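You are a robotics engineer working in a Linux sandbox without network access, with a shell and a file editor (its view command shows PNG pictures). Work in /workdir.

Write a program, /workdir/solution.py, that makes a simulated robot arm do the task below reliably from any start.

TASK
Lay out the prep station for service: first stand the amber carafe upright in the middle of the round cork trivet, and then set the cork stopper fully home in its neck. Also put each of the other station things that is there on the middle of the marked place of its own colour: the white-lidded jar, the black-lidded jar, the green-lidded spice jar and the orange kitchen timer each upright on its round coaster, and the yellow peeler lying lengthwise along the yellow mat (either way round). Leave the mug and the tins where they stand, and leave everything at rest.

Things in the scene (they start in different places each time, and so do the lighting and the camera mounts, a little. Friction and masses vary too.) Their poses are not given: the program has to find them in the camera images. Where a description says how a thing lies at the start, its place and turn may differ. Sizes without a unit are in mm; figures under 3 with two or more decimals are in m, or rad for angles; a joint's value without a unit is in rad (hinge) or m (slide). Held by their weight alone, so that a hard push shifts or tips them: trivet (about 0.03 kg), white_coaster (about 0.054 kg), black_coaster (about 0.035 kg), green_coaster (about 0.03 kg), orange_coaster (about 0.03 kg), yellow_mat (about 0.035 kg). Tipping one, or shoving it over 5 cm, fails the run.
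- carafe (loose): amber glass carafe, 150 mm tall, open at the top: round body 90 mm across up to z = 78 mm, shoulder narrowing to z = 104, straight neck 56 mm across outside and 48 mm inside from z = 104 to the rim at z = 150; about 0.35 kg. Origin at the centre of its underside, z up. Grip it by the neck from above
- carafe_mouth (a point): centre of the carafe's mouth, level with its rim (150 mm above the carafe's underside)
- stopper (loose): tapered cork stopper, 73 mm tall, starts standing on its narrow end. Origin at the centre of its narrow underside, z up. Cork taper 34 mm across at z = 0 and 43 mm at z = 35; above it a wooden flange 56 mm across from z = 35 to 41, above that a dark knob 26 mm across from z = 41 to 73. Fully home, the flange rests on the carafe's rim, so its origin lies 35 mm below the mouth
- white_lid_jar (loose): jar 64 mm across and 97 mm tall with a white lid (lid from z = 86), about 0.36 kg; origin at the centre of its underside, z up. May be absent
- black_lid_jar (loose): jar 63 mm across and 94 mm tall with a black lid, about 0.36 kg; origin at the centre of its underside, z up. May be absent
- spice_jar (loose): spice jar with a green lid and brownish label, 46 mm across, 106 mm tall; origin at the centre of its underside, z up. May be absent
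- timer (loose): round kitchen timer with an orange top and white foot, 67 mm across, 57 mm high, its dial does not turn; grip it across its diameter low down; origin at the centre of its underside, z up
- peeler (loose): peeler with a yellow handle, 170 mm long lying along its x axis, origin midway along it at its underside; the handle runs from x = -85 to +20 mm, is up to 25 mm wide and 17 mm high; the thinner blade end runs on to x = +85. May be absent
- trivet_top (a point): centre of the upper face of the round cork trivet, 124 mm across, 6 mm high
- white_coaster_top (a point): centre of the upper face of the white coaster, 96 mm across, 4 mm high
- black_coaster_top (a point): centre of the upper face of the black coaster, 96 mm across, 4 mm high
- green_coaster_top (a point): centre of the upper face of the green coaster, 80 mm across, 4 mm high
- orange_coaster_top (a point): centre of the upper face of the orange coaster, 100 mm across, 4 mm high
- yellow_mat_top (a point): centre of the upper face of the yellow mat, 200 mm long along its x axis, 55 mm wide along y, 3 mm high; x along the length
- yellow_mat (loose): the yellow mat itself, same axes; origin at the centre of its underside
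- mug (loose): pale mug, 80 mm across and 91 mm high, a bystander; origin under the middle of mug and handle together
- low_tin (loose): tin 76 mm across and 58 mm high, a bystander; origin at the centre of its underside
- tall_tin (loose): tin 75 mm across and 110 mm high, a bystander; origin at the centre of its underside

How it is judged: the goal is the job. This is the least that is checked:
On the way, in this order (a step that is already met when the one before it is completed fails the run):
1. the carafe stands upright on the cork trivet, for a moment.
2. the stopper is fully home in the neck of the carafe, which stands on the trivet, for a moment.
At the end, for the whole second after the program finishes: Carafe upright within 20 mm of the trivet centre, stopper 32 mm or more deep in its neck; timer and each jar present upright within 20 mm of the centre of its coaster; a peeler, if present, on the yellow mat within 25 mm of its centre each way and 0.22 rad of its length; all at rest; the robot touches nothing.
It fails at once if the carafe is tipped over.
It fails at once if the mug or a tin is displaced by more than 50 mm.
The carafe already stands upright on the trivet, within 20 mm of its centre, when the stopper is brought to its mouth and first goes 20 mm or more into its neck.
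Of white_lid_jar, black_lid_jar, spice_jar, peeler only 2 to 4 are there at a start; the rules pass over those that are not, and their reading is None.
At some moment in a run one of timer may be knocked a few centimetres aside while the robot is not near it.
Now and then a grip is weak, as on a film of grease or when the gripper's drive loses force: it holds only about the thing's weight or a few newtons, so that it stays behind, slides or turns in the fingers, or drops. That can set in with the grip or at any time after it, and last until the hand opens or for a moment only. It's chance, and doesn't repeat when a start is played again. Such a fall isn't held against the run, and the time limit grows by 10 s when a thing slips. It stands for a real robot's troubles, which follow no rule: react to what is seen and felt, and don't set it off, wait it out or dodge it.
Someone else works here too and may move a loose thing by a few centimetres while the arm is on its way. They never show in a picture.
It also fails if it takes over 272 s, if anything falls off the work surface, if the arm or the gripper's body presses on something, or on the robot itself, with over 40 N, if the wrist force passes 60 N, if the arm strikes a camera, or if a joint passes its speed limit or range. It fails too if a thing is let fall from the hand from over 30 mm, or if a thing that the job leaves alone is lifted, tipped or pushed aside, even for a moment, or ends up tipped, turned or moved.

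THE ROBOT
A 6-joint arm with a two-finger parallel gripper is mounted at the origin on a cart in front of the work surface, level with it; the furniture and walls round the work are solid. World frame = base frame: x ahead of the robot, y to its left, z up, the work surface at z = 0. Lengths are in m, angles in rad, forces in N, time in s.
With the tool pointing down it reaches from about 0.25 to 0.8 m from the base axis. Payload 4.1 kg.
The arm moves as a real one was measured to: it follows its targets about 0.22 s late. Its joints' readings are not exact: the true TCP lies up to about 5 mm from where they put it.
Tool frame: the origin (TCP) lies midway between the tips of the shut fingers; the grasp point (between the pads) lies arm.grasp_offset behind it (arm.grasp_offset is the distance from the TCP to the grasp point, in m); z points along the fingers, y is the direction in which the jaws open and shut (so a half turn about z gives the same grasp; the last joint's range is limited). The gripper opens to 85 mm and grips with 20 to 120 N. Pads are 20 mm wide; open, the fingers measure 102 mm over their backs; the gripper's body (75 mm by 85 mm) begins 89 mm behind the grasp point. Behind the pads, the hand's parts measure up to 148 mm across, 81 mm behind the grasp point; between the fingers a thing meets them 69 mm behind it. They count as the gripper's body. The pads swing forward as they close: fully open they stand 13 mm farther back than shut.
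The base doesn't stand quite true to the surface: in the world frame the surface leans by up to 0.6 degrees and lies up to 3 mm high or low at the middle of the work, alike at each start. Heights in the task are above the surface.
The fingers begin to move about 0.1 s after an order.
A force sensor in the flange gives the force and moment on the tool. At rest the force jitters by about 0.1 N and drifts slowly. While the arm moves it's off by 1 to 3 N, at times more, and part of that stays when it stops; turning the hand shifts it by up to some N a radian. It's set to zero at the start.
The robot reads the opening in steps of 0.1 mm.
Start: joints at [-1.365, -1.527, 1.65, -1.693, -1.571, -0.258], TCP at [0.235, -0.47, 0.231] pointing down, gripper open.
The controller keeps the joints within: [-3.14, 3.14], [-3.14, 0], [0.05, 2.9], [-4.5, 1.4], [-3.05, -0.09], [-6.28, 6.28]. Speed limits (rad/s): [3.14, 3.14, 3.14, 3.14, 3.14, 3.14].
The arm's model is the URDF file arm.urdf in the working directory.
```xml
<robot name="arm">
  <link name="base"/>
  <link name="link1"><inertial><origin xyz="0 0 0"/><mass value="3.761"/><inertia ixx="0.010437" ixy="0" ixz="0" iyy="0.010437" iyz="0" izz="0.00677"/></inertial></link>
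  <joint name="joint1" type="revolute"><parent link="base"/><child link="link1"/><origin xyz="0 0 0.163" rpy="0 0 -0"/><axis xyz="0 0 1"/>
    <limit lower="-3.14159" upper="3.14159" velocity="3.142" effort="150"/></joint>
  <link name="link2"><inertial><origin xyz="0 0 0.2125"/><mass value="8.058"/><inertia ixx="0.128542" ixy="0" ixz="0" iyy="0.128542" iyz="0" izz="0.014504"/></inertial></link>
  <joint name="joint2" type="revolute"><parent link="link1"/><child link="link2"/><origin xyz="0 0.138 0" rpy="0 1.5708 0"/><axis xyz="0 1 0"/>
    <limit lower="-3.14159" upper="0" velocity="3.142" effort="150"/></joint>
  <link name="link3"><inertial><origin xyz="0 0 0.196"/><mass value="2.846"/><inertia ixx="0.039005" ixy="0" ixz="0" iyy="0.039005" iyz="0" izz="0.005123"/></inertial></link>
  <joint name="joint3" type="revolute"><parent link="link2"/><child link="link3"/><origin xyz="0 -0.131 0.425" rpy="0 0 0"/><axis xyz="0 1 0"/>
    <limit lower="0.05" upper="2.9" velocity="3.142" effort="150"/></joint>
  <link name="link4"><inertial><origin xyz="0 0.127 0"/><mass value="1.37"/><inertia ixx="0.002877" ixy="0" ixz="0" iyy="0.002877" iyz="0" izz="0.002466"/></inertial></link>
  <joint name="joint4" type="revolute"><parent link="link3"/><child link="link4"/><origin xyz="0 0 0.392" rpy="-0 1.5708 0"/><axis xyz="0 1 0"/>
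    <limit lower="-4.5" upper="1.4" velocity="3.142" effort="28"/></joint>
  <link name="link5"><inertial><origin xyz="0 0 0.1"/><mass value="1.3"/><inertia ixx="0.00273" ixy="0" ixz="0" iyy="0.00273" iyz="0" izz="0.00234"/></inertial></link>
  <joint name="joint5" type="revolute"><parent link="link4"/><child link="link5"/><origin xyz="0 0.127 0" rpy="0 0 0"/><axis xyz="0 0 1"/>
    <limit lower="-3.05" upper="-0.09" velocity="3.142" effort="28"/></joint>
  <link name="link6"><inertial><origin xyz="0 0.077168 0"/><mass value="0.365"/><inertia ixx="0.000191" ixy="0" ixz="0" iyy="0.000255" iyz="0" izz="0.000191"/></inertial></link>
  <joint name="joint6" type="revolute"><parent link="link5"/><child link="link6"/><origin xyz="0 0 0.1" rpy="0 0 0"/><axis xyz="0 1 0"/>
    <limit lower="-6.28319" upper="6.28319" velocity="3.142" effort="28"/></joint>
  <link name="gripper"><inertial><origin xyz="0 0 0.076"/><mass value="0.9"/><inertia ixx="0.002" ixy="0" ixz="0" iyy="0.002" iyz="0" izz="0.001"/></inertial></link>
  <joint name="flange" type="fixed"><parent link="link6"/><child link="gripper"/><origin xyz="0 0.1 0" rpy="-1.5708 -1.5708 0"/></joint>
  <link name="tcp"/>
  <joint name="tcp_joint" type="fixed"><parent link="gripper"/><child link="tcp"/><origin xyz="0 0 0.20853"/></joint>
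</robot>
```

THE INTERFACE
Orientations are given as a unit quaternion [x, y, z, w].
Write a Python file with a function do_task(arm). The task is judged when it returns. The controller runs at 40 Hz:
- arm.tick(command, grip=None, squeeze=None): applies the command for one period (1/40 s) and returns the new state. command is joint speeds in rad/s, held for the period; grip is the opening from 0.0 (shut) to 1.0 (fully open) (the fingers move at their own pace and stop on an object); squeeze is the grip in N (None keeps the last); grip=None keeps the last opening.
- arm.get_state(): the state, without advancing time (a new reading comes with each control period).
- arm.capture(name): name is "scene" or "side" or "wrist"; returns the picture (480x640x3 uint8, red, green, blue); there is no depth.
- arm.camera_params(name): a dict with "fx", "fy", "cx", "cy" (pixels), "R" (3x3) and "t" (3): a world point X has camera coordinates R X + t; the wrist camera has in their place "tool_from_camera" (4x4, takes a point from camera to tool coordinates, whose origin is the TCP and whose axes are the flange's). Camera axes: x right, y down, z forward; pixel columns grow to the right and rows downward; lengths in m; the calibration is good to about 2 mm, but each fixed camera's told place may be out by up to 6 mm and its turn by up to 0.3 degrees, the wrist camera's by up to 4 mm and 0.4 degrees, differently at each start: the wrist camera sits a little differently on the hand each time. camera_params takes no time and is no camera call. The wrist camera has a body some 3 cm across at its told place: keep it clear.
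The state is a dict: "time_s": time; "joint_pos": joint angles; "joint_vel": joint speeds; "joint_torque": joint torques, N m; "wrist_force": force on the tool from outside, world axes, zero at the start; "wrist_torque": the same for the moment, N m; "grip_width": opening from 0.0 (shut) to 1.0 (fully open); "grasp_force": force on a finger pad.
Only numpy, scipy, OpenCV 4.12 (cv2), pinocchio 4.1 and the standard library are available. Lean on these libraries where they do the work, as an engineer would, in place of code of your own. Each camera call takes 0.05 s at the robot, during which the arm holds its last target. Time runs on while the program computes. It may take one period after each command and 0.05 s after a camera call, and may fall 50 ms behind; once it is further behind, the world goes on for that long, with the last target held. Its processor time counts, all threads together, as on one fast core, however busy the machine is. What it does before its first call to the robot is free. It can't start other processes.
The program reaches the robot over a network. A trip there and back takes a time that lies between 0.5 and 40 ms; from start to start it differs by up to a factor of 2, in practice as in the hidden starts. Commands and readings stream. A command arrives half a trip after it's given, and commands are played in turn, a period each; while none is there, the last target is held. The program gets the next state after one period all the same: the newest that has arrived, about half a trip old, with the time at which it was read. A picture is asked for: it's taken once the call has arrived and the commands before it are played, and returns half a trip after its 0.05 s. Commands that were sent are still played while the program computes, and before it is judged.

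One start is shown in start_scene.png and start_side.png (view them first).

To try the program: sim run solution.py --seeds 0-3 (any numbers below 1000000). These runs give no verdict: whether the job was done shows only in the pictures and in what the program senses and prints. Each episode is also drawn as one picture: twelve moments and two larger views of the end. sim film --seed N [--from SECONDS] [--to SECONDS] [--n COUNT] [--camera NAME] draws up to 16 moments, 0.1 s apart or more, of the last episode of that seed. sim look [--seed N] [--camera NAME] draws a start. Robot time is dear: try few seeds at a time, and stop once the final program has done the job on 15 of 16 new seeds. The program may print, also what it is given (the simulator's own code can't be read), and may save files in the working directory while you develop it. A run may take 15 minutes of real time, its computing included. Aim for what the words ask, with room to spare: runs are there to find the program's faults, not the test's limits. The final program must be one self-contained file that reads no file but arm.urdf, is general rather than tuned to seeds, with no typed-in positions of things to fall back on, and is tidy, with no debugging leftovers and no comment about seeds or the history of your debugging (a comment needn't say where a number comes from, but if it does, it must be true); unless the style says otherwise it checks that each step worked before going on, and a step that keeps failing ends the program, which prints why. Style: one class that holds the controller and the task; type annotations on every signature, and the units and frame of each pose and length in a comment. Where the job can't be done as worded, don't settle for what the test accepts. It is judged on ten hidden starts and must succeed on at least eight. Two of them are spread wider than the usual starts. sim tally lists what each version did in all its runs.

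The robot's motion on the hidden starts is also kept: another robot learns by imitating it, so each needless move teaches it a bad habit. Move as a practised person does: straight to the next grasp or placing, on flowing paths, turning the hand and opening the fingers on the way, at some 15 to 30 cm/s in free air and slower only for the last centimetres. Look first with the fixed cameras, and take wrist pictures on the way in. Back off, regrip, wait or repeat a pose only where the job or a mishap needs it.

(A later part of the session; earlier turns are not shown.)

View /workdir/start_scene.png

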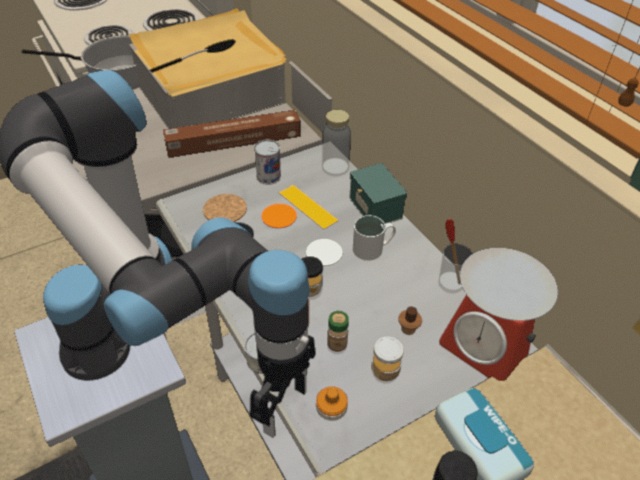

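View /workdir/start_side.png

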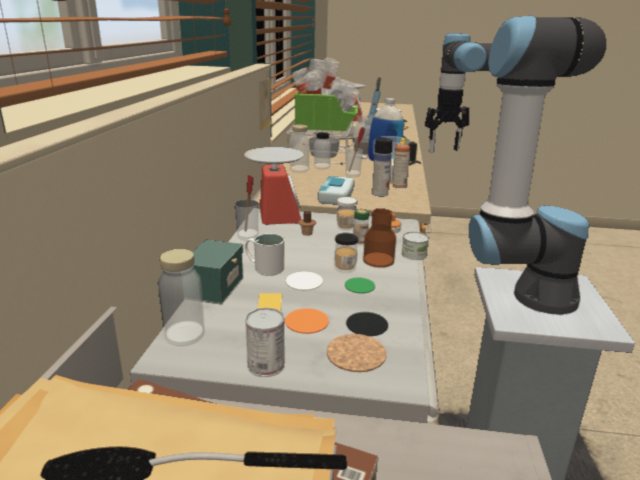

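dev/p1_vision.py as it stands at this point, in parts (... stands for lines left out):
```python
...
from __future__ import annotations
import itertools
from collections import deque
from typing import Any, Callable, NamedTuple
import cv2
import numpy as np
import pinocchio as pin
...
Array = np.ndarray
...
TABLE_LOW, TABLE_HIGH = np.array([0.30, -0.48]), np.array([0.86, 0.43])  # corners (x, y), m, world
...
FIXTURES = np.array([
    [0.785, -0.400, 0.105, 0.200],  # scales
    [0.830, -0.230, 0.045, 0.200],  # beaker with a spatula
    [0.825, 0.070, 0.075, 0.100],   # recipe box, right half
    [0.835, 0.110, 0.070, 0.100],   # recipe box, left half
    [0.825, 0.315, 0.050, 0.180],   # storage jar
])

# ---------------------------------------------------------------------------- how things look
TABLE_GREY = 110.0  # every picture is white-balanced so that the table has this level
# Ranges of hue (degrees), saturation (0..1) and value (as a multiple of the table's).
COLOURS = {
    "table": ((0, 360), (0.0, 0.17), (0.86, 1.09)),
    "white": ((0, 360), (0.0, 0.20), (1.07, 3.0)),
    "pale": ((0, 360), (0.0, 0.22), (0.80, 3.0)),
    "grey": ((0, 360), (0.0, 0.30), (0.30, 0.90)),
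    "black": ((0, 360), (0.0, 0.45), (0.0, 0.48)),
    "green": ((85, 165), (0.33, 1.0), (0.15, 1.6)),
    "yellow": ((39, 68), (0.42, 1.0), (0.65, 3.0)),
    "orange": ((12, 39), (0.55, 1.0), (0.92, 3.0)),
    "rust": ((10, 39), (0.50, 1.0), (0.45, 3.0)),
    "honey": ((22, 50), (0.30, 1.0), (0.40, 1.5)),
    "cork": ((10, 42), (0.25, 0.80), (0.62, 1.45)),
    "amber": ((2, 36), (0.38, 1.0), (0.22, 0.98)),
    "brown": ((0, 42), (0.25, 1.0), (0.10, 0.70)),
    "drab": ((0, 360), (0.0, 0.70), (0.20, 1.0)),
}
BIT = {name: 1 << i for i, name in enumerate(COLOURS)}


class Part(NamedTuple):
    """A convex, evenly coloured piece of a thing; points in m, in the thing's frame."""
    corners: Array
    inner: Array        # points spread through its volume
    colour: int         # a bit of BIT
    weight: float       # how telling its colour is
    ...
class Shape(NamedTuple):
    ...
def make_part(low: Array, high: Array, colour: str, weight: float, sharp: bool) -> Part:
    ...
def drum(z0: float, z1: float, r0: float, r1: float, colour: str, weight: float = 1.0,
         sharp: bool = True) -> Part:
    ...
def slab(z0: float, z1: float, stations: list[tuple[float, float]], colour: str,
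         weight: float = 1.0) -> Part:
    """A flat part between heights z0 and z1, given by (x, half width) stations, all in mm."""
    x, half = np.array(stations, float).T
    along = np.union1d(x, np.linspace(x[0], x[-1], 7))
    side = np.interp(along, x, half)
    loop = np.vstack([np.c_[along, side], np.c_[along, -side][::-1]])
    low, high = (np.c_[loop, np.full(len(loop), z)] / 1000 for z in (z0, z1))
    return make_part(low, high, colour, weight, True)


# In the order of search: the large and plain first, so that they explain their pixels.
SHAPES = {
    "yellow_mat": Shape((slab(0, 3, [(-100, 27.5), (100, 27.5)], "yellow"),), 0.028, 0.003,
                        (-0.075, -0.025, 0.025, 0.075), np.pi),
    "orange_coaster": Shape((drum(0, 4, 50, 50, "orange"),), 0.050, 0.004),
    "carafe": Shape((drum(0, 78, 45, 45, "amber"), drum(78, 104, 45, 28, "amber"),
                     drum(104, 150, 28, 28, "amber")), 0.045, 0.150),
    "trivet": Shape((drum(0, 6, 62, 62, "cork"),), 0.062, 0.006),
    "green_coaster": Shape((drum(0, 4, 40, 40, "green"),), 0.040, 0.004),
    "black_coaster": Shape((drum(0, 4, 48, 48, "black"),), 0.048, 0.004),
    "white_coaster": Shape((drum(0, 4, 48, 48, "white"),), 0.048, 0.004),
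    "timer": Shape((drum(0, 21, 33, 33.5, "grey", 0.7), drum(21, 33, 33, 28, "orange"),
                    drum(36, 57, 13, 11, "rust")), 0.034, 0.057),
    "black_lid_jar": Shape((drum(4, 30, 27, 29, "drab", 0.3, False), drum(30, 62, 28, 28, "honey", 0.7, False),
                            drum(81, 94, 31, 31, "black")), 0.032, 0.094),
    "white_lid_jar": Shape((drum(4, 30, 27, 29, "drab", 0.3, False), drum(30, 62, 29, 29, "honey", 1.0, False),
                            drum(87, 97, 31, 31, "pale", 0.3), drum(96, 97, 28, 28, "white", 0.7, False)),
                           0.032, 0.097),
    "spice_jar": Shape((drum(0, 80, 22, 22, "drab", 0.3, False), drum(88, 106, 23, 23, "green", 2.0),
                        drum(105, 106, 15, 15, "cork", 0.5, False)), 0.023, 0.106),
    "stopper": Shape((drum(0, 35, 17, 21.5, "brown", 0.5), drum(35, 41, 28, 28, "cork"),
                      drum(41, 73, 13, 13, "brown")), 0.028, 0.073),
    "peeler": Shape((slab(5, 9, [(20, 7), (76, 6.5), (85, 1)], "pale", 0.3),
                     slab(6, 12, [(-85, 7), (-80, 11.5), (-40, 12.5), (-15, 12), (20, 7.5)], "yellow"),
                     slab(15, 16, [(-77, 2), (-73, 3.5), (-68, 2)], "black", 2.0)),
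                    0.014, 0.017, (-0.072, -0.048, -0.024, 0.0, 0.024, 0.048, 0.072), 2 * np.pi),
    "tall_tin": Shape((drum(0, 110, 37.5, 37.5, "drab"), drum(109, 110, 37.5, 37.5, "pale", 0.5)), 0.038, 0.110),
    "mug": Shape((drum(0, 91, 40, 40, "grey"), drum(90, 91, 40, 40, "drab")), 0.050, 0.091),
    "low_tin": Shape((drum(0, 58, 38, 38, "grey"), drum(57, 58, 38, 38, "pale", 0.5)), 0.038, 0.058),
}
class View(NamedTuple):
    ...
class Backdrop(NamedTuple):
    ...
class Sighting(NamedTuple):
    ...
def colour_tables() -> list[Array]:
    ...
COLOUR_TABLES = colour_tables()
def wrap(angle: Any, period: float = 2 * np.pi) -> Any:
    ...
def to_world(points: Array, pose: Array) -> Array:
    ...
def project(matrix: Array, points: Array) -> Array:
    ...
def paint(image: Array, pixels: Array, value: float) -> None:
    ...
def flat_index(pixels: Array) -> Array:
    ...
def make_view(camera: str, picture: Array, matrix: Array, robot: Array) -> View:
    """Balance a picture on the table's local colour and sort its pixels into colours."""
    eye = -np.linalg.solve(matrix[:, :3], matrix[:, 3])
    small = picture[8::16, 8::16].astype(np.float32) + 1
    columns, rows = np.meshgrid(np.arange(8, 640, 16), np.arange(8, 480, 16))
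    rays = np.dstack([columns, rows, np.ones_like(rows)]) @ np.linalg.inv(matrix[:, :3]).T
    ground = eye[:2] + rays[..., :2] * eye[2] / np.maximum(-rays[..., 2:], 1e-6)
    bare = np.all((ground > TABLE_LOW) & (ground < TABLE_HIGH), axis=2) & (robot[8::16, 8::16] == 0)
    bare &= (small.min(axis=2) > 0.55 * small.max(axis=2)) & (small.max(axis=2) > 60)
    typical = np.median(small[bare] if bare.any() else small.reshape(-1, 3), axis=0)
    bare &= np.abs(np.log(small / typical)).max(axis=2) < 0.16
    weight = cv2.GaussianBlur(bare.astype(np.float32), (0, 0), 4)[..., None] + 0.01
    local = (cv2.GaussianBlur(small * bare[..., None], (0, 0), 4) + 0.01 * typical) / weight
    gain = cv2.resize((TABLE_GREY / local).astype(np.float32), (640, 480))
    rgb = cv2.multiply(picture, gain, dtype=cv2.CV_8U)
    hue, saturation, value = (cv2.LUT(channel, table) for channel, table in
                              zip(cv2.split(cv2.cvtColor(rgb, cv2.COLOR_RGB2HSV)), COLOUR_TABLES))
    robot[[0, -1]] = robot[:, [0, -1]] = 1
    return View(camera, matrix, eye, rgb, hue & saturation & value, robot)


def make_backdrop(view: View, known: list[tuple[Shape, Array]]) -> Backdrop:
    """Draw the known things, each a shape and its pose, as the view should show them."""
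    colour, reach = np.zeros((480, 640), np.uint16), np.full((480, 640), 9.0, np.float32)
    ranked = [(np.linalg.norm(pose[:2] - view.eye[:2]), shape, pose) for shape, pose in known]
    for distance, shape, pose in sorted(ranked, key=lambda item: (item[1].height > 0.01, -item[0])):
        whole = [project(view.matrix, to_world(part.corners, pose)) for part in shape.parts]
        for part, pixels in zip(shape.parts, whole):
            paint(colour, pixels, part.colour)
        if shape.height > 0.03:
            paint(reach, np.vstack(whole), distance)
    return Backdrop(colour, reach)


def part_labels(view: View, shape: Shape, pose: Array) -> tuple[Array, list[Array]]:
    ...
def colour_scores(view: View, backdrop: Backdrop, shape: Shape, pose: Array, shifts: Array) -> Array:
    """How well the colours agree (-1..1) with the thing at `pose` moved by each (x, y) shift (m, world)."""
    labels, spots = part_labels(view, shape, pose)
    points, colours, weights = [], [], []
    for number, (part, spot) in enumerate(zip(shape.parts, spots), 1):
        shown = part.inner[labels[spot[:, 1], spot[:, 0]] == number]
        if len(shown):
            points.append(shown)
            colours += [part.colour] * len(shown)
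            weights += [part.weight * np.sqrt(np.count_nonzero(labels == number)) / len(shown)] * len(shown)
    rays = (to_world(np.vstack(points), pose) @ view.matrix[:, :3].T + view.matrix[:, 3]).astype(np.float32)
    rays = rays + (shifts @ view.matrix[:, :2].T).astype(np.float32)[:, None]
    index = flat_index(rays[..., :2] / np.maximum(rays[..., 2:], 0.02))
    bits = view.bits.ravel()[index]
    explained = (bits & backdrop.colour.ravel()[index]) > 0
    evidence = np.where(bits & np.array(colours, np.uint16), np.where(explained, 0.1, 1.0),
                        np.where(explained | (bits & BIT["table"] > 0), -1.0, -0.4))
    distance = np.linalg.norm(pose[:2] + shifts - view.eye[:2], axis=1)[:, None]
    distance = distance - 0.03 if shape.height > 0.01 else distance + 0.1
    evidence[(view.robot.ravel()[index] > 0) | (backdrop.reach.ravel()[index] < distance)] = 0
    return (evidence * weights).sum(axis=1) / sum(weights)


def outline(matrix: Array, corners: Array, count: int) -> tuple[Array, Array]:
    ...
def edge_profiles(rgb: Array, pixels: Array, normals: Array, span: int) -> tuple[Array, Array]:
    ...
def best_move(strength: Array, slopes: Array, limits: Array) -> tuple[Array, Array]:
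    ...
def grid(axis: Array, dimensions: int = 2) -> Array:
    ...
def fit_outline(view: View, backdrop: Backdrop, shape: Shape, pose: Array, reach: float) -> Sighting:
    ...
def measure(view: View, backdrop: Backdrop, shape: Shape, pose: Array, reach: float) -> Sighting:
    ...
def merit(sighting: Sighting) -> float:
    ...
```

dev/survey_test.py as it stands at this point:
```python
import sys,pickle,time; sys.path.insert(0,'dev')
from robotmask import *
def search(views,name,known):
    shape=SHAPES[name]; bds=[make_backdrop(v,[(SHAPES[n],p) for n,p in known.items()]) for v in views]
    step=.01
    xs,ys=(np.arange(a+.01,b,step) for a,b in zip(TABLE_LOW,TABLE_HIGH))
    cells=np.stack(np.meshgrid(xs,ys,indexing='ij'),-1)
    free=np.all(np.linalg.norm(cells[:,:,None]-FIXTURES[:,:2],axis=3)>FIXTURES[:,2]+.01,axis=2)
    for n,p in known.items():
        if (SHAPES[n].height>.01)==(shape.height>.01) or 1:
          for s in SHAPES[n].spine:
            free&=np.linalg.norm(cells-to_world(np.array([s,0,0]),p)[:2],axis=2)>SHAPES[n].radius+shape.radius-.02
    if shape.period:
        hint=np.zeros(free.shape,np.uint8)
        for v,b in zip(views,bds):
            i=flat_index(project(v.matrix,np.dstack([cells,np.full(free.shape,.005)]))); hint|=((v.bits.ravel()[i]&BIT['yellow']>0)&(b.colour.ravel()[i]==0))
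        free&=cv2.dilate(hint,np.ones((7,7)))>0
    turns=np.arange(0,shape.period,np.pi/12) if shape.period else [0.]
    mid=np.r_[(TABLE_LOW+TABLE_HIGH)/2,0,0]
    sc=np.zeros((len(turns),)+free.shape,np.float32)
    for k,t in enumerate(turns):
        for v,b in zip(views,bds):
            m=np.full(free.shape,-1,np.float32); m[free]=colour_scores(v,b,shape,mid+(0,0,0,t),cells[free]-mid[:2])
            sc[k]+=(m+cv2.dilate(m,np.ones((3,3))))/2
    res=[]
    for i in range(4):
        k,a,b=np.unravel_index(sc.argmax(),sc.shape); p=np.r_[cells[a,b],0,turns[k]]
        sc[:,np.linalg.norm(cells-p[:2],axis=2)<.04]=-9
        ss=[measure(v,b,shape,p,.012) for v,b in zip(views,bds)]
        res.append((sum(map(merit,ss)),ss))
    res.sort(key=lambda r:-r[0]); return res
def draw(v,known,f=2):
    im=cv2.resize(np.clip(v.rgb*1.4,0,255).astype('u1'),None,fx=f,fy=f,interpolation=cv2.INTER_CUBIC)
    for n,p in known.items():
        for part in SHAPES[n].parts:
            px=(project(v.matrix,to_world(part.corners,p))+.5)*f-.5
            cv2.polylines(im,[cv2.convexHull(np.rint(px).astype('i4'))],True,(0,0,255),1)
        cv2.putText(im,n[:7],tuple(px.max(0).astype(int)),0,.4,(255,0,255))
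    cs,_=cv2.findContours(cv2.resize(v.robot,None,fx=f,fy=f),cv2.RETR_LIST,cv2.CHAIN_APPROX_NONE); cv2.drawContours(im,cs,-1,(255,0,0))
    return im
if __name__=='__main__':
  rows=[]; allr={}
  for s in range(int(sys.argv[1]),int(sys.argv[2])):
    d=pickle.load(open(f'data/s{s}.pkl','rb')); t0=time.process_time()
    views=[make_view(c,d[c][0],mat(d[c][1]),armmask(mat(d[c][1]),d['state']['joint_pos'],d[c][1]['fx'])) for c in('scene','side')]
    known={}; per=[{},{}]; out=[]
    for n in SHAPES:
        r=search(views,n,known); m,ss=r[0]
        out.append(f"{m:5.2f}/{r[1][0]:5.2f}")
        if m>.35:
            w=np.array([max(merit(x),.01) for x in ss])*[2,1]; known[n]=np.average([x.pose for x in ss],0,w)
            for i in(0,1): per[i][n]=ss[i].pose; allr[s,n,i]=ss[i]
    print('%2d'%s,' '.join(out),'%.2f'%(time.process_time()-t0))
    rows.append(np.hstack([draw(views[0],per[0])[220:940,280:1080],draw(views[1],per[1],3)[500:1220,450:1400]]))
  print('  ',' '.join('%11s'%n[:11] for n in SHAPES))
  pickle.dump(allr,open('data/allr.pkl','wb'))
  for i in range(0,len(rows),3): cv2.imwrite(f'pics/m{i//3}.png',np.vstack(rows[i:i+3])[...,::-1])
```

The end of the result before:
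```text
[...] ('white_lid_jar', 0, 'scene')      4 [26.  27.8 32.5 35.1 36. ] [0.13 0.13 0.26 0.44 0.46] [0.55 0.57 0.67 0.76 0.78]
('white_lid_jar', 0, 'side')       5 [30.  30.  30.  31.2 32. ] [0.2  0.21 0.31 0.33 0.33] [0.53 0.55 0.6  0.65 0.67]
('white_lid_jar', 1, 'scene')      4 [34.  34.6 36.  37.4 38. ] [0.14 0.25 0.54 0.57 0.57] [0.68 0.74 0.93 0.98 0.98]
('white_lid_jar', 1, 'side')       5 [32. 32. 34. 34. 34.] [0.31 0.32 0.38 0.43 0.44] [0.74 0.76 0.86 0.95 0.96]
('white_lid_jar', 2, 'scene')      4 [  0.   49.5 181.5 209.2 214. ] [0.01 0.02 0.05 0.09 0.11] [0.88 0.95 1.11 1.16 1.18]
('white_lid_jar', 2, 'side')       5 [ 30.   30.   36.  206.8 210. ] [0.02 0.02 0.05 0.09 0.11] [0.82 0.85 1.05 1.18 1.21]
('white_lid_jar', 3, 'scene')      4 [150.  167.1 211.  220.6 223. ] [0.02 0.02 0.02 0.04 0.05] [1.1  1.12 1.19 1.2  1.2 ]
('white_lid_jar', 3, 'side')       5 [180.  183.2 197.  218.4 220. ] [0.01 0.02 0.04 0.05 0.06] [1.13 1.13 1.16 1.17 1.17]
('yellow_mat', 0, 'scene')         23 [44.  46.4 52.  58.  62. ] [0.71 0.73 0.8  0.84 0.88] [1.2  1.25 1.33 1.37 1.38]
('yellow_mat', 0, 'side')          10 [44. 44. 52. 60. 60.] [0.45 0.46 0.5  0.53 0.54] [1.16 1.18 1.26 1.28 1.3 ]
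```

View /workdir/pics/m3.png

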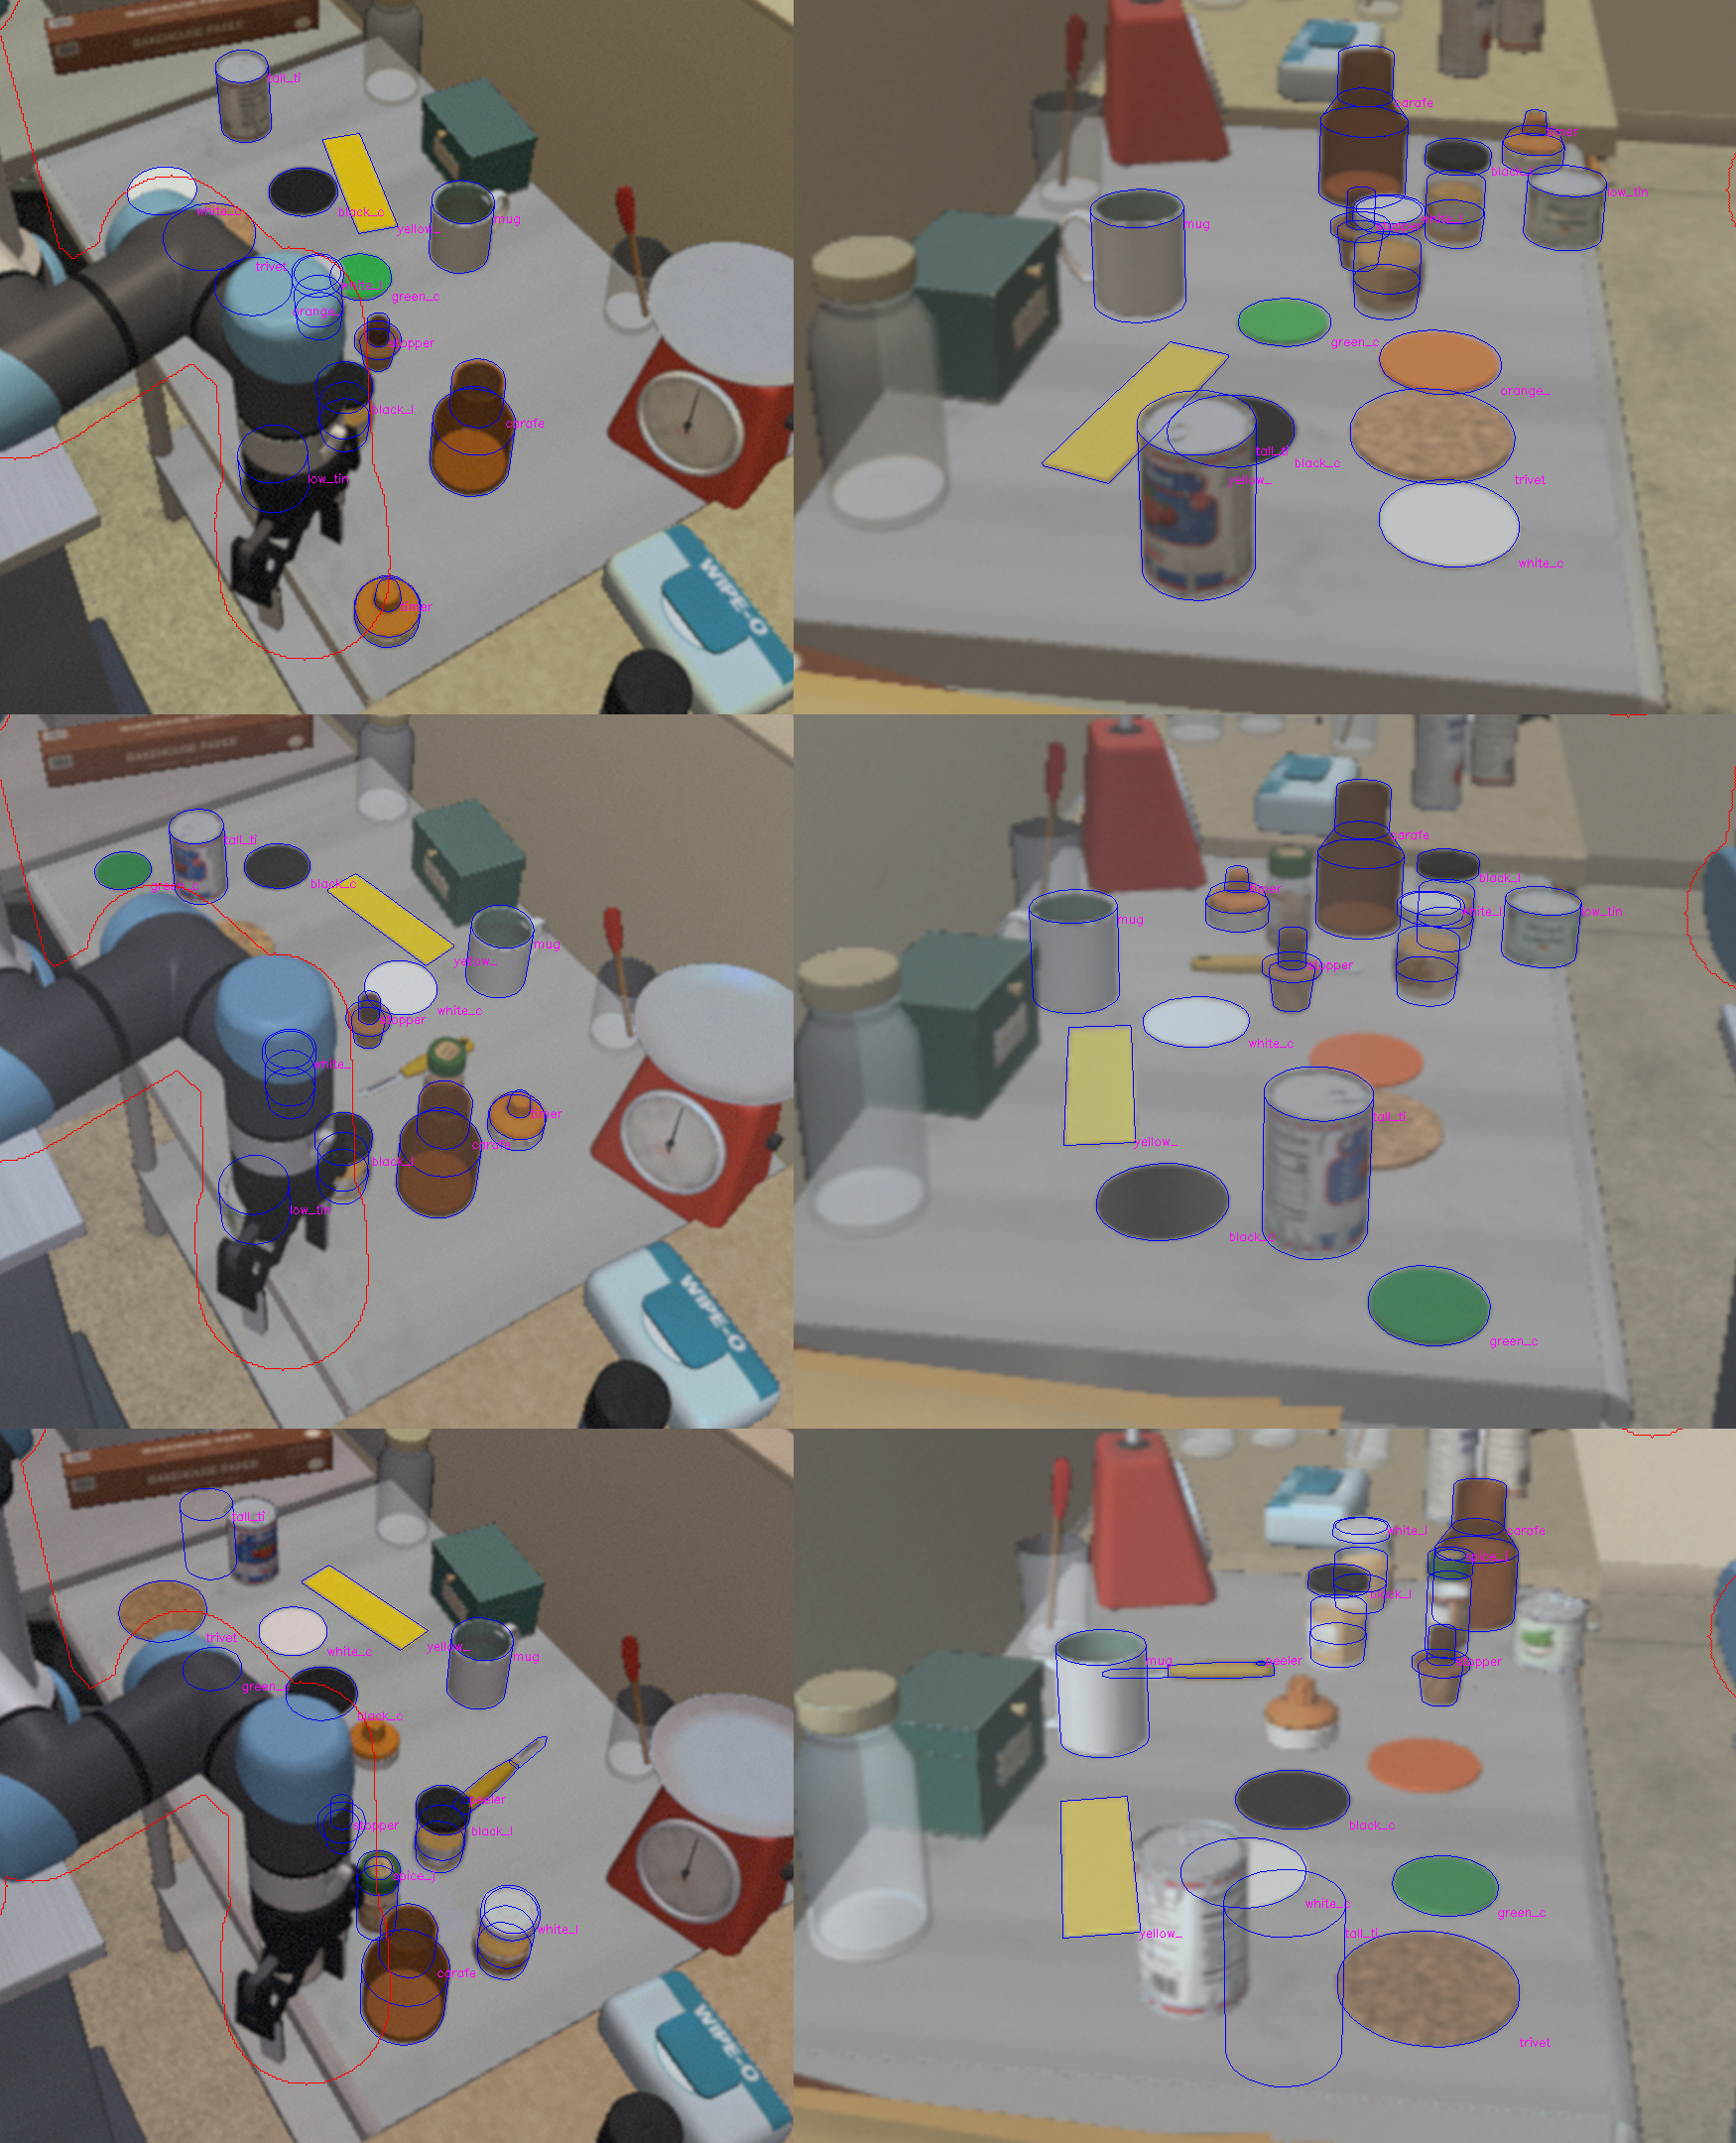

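```bash
cd /workdir; python - <<'E'
s=open('dev/p1_vision.py').read()
a=s.index('COLOURS = {'); b=s.index('BIT = ')
s=s[:a]+'''COLOURS = {
    "table": ((0, 360), (0.0, 0.16), (0.88, 1.09)),     # and smooth
    "other": ((0, 360), (0.0, 1.0), (0.0, 3.0)),        # and not table
    "neutral": ((0, 360), (0.0, 0.36), (0.35, 3.0)),    # and not table
    "white": ((0, 360), (0.0, 0.20), (1.08, 3.0)),
    "pale": ((0, 360), (0.0, 0.22), (0.80, 3.0)),
    "slate": ((0, 360), (0.0, 0.45), (0.20, 0.85)),
    "black": ((0, 360), (0.0, 0.45), (0.0, 0.52)),
    "green": ((85, 160), (0.31, 1.0), (0.15, 1.6)),
    "yellow": ((39, 68), (0.45, 1.0), (0.65, 3.0)),
    "orange": ((10, 38), (0.58, 1.0), (0.96, 3.0)),
    "rust": ((10, 39), (0.52, 1.0), (0.45, 3.0)),
    "honey": ((22, 50), (0.30, 1.0), (0.40, 1.5)),
    "cork": ((10, 42), (0.28, 0.78), (0.62, 1.35)),
    "amber": ((2, 36), (0.44, 1.0), (0.22, 0.98)),
    "brown": ((0, 42), (0.22, 1.0), (0.10, 0.75)),
}
'''+s[b:]
s=s.replace('drum(0, 21, 33, 33.5, "grey", 0.7)','drum(0, 21, 33, 33.5, "neutral", 0.7)').replace('"drab", 0.3','"other", 0.3')
s=s.replace('drum(0, 110, 37.5, 37.5, "drab")','drum(0, 110, 37.5, 37.5, "other")').replace('drum(0, 91, 40, 40, "grey"), drum(90, 91, 40, 40, "drab")','drum(0, 91, 40, 40, "neutral"), drum(90, 91, 40, 40, "slate")').replace('drum(0, 58, 38, 38, "grey")','drum(0, 58, 38, 38, "other")')
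a=s.index('    hue, saturation, value = (cv2.LUT'); b=s.index('def make_backdrop')
s=s[:a]+'''    hue, saturation, value = cv2.split(cv2.cvtColor(rgb, cv2.COLOR_RGB2HSV))
    if camera != "wrist":  # glare washes out the fixed cameras' colours; vivid things are always in their view
        vivid = np.percentile(saturation[::4, ::4][value[::4, ::4] > 0.8 * TABLE_GREY], 99.3)
        saturation = cv2.convertScaleAbs(saturation, alpha=np.clip(190 / vivid, 1.0, 1.6))
    bits = np.bitwise_and.reduce([cv2.LUT(channel, table) for channel, table in
                                  zip((hue, saturation, value), COLOUR_TABLES)])
    smooth = cv2.morphologyEx(cv2.blur(value, (3, 3)), cv2.MORPH_GRADIENT, np.ones((3, 3))) < 6
    bits &= ~np.where(smooth & (bits & BIT["table"] > 0), np.uint16(BIT["other"] | BIT["neutral"]),
                      np.uint16(BIT["table"]))
    robot[[0, -1]] = robot[:, [0, -1]] = 1
    return View(camera, matrix, eye, rgb, bits, robot)


'''+s[b:]
s=s.replace('''    colour, reach = np.zeros((480, 640), np.uint16), np.full((480, 640), 9.0, np.float32)
''','''    colour, reach = np.full((480, 640), VAGUE, np.uint16), np.full((480, 640), 9.0, np.float32)
    corners = np.where(grid(np.arange(2)), TABLE_HIGH, TABLE_LOW)
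    paint(colour, project(view.matrix, np.c_[corners, np.zeros(4)]), 0)
    for x, y, radius, top in FIXTURES:
        paint(colour, project(view.matrix, UNIT_DRUM * (radius, radius, top) + (x, y, 0)), VAGUE)
''').replace("paint(colour, pixels, part.colour)","paint(colour, pixels, part.colour | VAGUE)")
s=s.replace('''    explained = (bits & backdrop.colour.ravel()[index]) > 0
    evidence = np.where(bits & np.array(colours, np.uint16), np''','''    colours = np.array(colours, np.uint16)
    explained = (bits & backdrop.colour.ravel()[index] & (colours | ~np.uint16(VAGUE))) > 0
    evidence = np.where(bits & colours, np''')
s=s.replace('''for i, name in enumerate(COLOURS)}
''','''for i, name in enumerate(COLOURS)}
VAGUE = BIT["other"] | BIT["neutral"] | BIT["slate"]  # colours that any known thing or furnishing explains
''')
s=s.replace('''# In the order of search''','''UNIT_DRUM = drum(0, 1000, 1000, 1000, "other").corners

# In the order of search''')
open('dev/p1_vision.py','w').write(s)
s=open('dev/survey_test.py').read()
s=s.replace("&(b.colour.ravel()[i]==0)","&(b.colour.ravel()[i]&BIT['yellow']==0)")
s=s.replace("""    for n in SHAPES:
        r=""","""    for n in list(SHAPES)*2:
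        known.pop(n,0); per[0].pop(n,0); per[1].pop(n,0)
        r=""").replace("' '.join(out)","' '.join(out[16:])")
open('dev/survey_test.py','w').write(s)
E
python dev/survey_test.py 0 24
```

```text
 0  1.40/ 0.83  2.08/ 1.37  0.89/ 0.64  1.27/ 0.39  1.08/ 0.78  2.17/ 2.01  0.80/ 0.07  1.06/ 0.64  1.19/ 0.32  1.29/ 0.74  0.89/ 0.63  1.68/ 0.08  0.91/ 0.60  1.46/ 0.92  1.29/ 0.74  0.73/ 0.56 1.60
 1  1.73/ 1.09  1.82/ 1.32  1.51/ 1.07  0.93/ 0.52  1.93/ 1.16  2.35/ 1.08  0.85/ 0.43  1.47/ 0.17  1.35/ 0.19  1.36/ 0.29 -0.41/-0.46  1.84/ 0.08 -0.07/-0.31  1.68/ 1.35  1.09/ 0.99  0.71/ 0.47 1.50
 2  1.32/ 0.81  1.00/ 0.48  1.56/ 0.86  0.93/ 0.49  1.82/ 0.93  2.32/ 0.81  1.20/ 0.00  1.42/ 0.01  0.86/ 0.70  1.35/ 0.65  1.87/ 0.56  1.77/ 0.54 -0.27/-0.33  1.40/ 0.88  1.02/ 0.66  0.62/ 0.49 1.46
 3  2.00/ 1.21  1.09/ 0.65  1.57/ 1.21  1.43/ 0.92  1.08/ 0.13  1.90/ 1.50  1.59/ 0.68  0.89/-0.04  2.12/ 1.04  1.32/ 0.36  0.72/ 0.50  1.94/ 0.07  1.06/ 0.79  1.61/ 0.97  1.26/ 0.82  0.84/ 0.78 1.57
 4  1.61/ 1.36  2.06/ 0.73  1.35/ 0.73  1.01/ 0.30  1.04/ 0.27  2.31/ 0.67  1.84/ 0.53  1.77/ 0.00  2.10/ 0.48  1.48/ 0.85 -0.21/-0.30  0.94/ 0.35 -0.17/-0.22  1.64/ 1.16  1.11/ 0.72  0.84/ 0.64 1.49
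 5  2.00/ 1.10  1.43/ 0.18  1.15/ 0.93  0.96/ 0.40  1.06/ 0.62  1.96/ 0.67  1.61/ 0.63  1.64/ 0.29  2.06/ 1.08  1.37/ 0.94  0.00/-0.30  1.90/ 0.36  0.64/ 0.35  1.78/ 1.71  1.65/ 0.82  0.80/ 0.56 1.54
 6  1.68/ 1.19  1.05/ 0.98  1.51/ 0.90  1.31/ 0.59  1.47/ 0.35  2.35/ 0.71  1.98/ 1.14  0.85/ 0.00  0.85/-0.02 -0.09/-0.18  1.47/-0.36  1.58/ 0.09  0.68/ 0.47  1.68/ 1.38 -0.11/-0.12  0.81/ 0.54 1.53
 7  2.04/ 1.34  1.54/ 0.00  1.33/ 0.68  0.95/ 0.89  1.04/ 0.41  1.32/ 0.11  1.01/ 0.62  1.77/ 0.00  1.68/ 0.82  0.45/ 0.03 -0.24/-0.53  0.87/ 0.49  0.94/ 0.61  0.83/ 0.72  0.36/ 0.27  0.22/ 0.02 1.54
 8  1.99/ 1.22  1.20/ 0.45  0.72/ 0.70  1.33/ 0.55  1.03/ 0.00  1.53/ 1.08  1.52/ 1.00  1.33/ 0.03  2.00/ 0.82  1.44/ 0.27  0.74/ 0.00  1.47/ 0.20 -0.42/-0.49  1.60/ 1.39  1.17/ 1.09  0.64/ 0.62 1.44
 9  1.82/ 1.03  0.91/ 0.35  1.64/ 1.02  0.90/ 0.25  1.73/ 0.37  1.58/ 0.48  1.26/ 0.69  1.23/ 0.69  0.89/ 0.74  0.84/ 0.53 -0.09/-0.19  1.06/ 0.22 -0.28/-0.31  1.66/ 1.32  1.35/ 0.74  0.81/ 0.70 1.47
10  1.90/ 1.18  0.75/ 0.36  1.10/ 0.51  0.54/ 0.29  2.09/ 0.39  1.67/ 0.35  1.73/ 1.42  1.44/ 0.61  1.15/ 0.62  0.70/ 0.63  0.12/-0.37  1.09/ 0.03  0.08/ 0.03  1.24/ 0.83  0.70/ 0.06  0.70/ 0.38 1.53
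11  2.00/ 1.13  0.99/ 0.24  1.18/ 0.70  1.53/ 0.92  1.03/ 0.31  1.68/ 0.32  1.25/ 0.27  1.23/ 0.01  2.09/ 1.05  1.20/ 0.52  1.13/ 0.44  0.72/ 0.38  0.96/ 0.73  1.47/ 1.44  1.15/ 0.60  0.64/ 0.61 1.60
12  2.09/ 1.26  1.05/ 0.45  1.27/ 1.10  1.41/ 1.21  2.14/ 0.26  1.20/ 1.00  1.74/ 0.49  1.83/-0.05  2.04/ 1.22  1.26/-0.03  0.97/-0.11  1.84/ 0.27  1.04/ 0.90  1.61/ 1.00  1.37/ 0.77  0.87/ 0.76 1.58
13  1.88/ 1.12  1.05/ 0.47  1.74/ 1.12  1.58/ 0.19  1.10/ 0.39  2.18/ 0.82  1.54/ 0.72  1.65/ 0.44  0.97/ 0.82  0.85/ 0.64 -0.35/-0.35  1.92/ 0.10  0.48/ 0.39  1.53/ 1.45  1.30/ 0.96  0.75/ 0.53 1.50
14  1.66/ 1.02  1.81/ 0.95  1.57/ 1.10  1.53/ 0.34  1.09/ 0.02  1.77/ 0.76  0.97/ 0.30  1.51/ 0.59  1.95/ 0.97  0.94/ 0.63 -0.21/-0.27  1.41/ 0.49 -0.19/-0.24  1.45/ 1.13  1.27/ 0.85  0.85/ 0.74 1.55
15  2.08/ 1.65  1.58/ 0.65  1.56/ 1.18  1.84/ 0.52  1.08/ 0.23  1.77/ 0.58  0.87/ 0.34  1.52/ 0.24  2.02/ 0.90  0.73/ 0.59  1.63/ 0.53  0.96/ 0.42  0.95/ 0.73  1.54/ 1.05  1.42/ 0.73  0.71/ 0.65 1.61
16  1.72/ 1.07  1.05/ 0.71  1.62/ 1.16  1.02/ 0.42  2.05/ 0.96  1.93/ 0.61  1.62/ 0.68  0.86/ 0.20  1.94/ 0.96  1.35/ 0.62 -0.25/-0.35  1.01/ 0.15  0.99/ 0.66  1.75/ 1.10  1.35/ 1.22  0.83/ 0.55 1.56
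17  1.94/ 1.68  2.18/ 0.93  1.67/ 1.17  1.36/ 0.35  1.83/ 1.01  1.19/ 0.33  0.97/ 0.30  1.72/ 0.65  1.89/ 1.43  1.63/ 0.69  1.68/ 0.64  0.92/ 0.62  0.41/ 0.34  1.45/ 1.02  0.72/ 0.47  0.73/ 0.29 1.61
18  1.51/ 0.93  1.24/ 0.56  1.34/ 0.78  1.97/ 0.49  1.09/ 0.41  1.17/ 0.27  1.90/ 0.87  1.59/ 0.53  1.99/ 0.52  1.49/ 0.41  1.20/ 0.47  1.74/ 0.09  0.56/ 0.30  1.61/ 1.28  1.39/ 0.89  0.80/ 0.50 1.59
19  1.66/ 1.06  1.77/ 1.53  1.72/ 1.44  0.99/ 0.50  1.07/ 0.35  1.67/ 0.84  1.38/ 0.88  1.69/ 0.54  1.61/ 0.80  0.64/ 0.62  1.67/ 0.34  1.31/ 0.11  1.15/ 0.76  1.77/ 0.95  1.52/ 1.52  0.78/ 0.57 1.72
20  1.83/ 1.64  1.03/ 0.53  1.64/ 1.13  0.98/ 0.47  1.83/ 0.64  2.05/ 1.55  1.07/ 0.06  0.83/ 0.15  0.84/ 0.72  1.31/ 0.58 -0.29/-0.36  0.60/ 0.18 -0.11/-0.32  1.39/ 1.23  1.25/ 0.90  0.84/ 0.67 1.50
21  1.82/ 1.13  1.02/ 0.43  0.80/ 0.79  1.06/ 0.73  1.86/ 1.35  2.22/ 2.15  1.75/ 0.85  1.34/ 0.00  1.99/ 0.60  1.56/ 0.54  1.59/ 0.00  0.55/ 0.24  0.01/-0.30  1.35/ 1.25  1.37/ 1.02  0.79/ 0.71 1.51
22  1.68/ 1.09  1.89/ 0.37  0.92/ 0.47  1.30/ 0.51  1.01/ 0.64  1.13/ 0.53  1.63/ 0.80  0.85/ 0.49  1.92/ 0.65  1.19/-0.09  0.55/-0.27  0.86/ 0.14  0.69/ 0.49  1.58/ 0.93  1.45/ 0.94  0.69/ 0.59 1.52
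23  1.72/ 1.13  1.03/ 0.28  1.59/ 1.10  0.88/ 0.32  1.70/ 0.43  1.86/ 0.66  1.66/ 0.35  1.46/ 0.04  0.99/ 0.85  0.06/ 0.06  0.84/ 0.64  1.54/ 0.00  0.66/ 0.36  1.66/ 1.00  0.95/ 0.88  0.58/ 0.54 1.51
    yellow_mat orange_coas      carafe      trivet green_coast black_coast white_coast       timer black_lid_j white_lid_j   spice_jar     stopper      peeler    tall_tin         mug     low_tin
```

View /workdir/pics/m2.png

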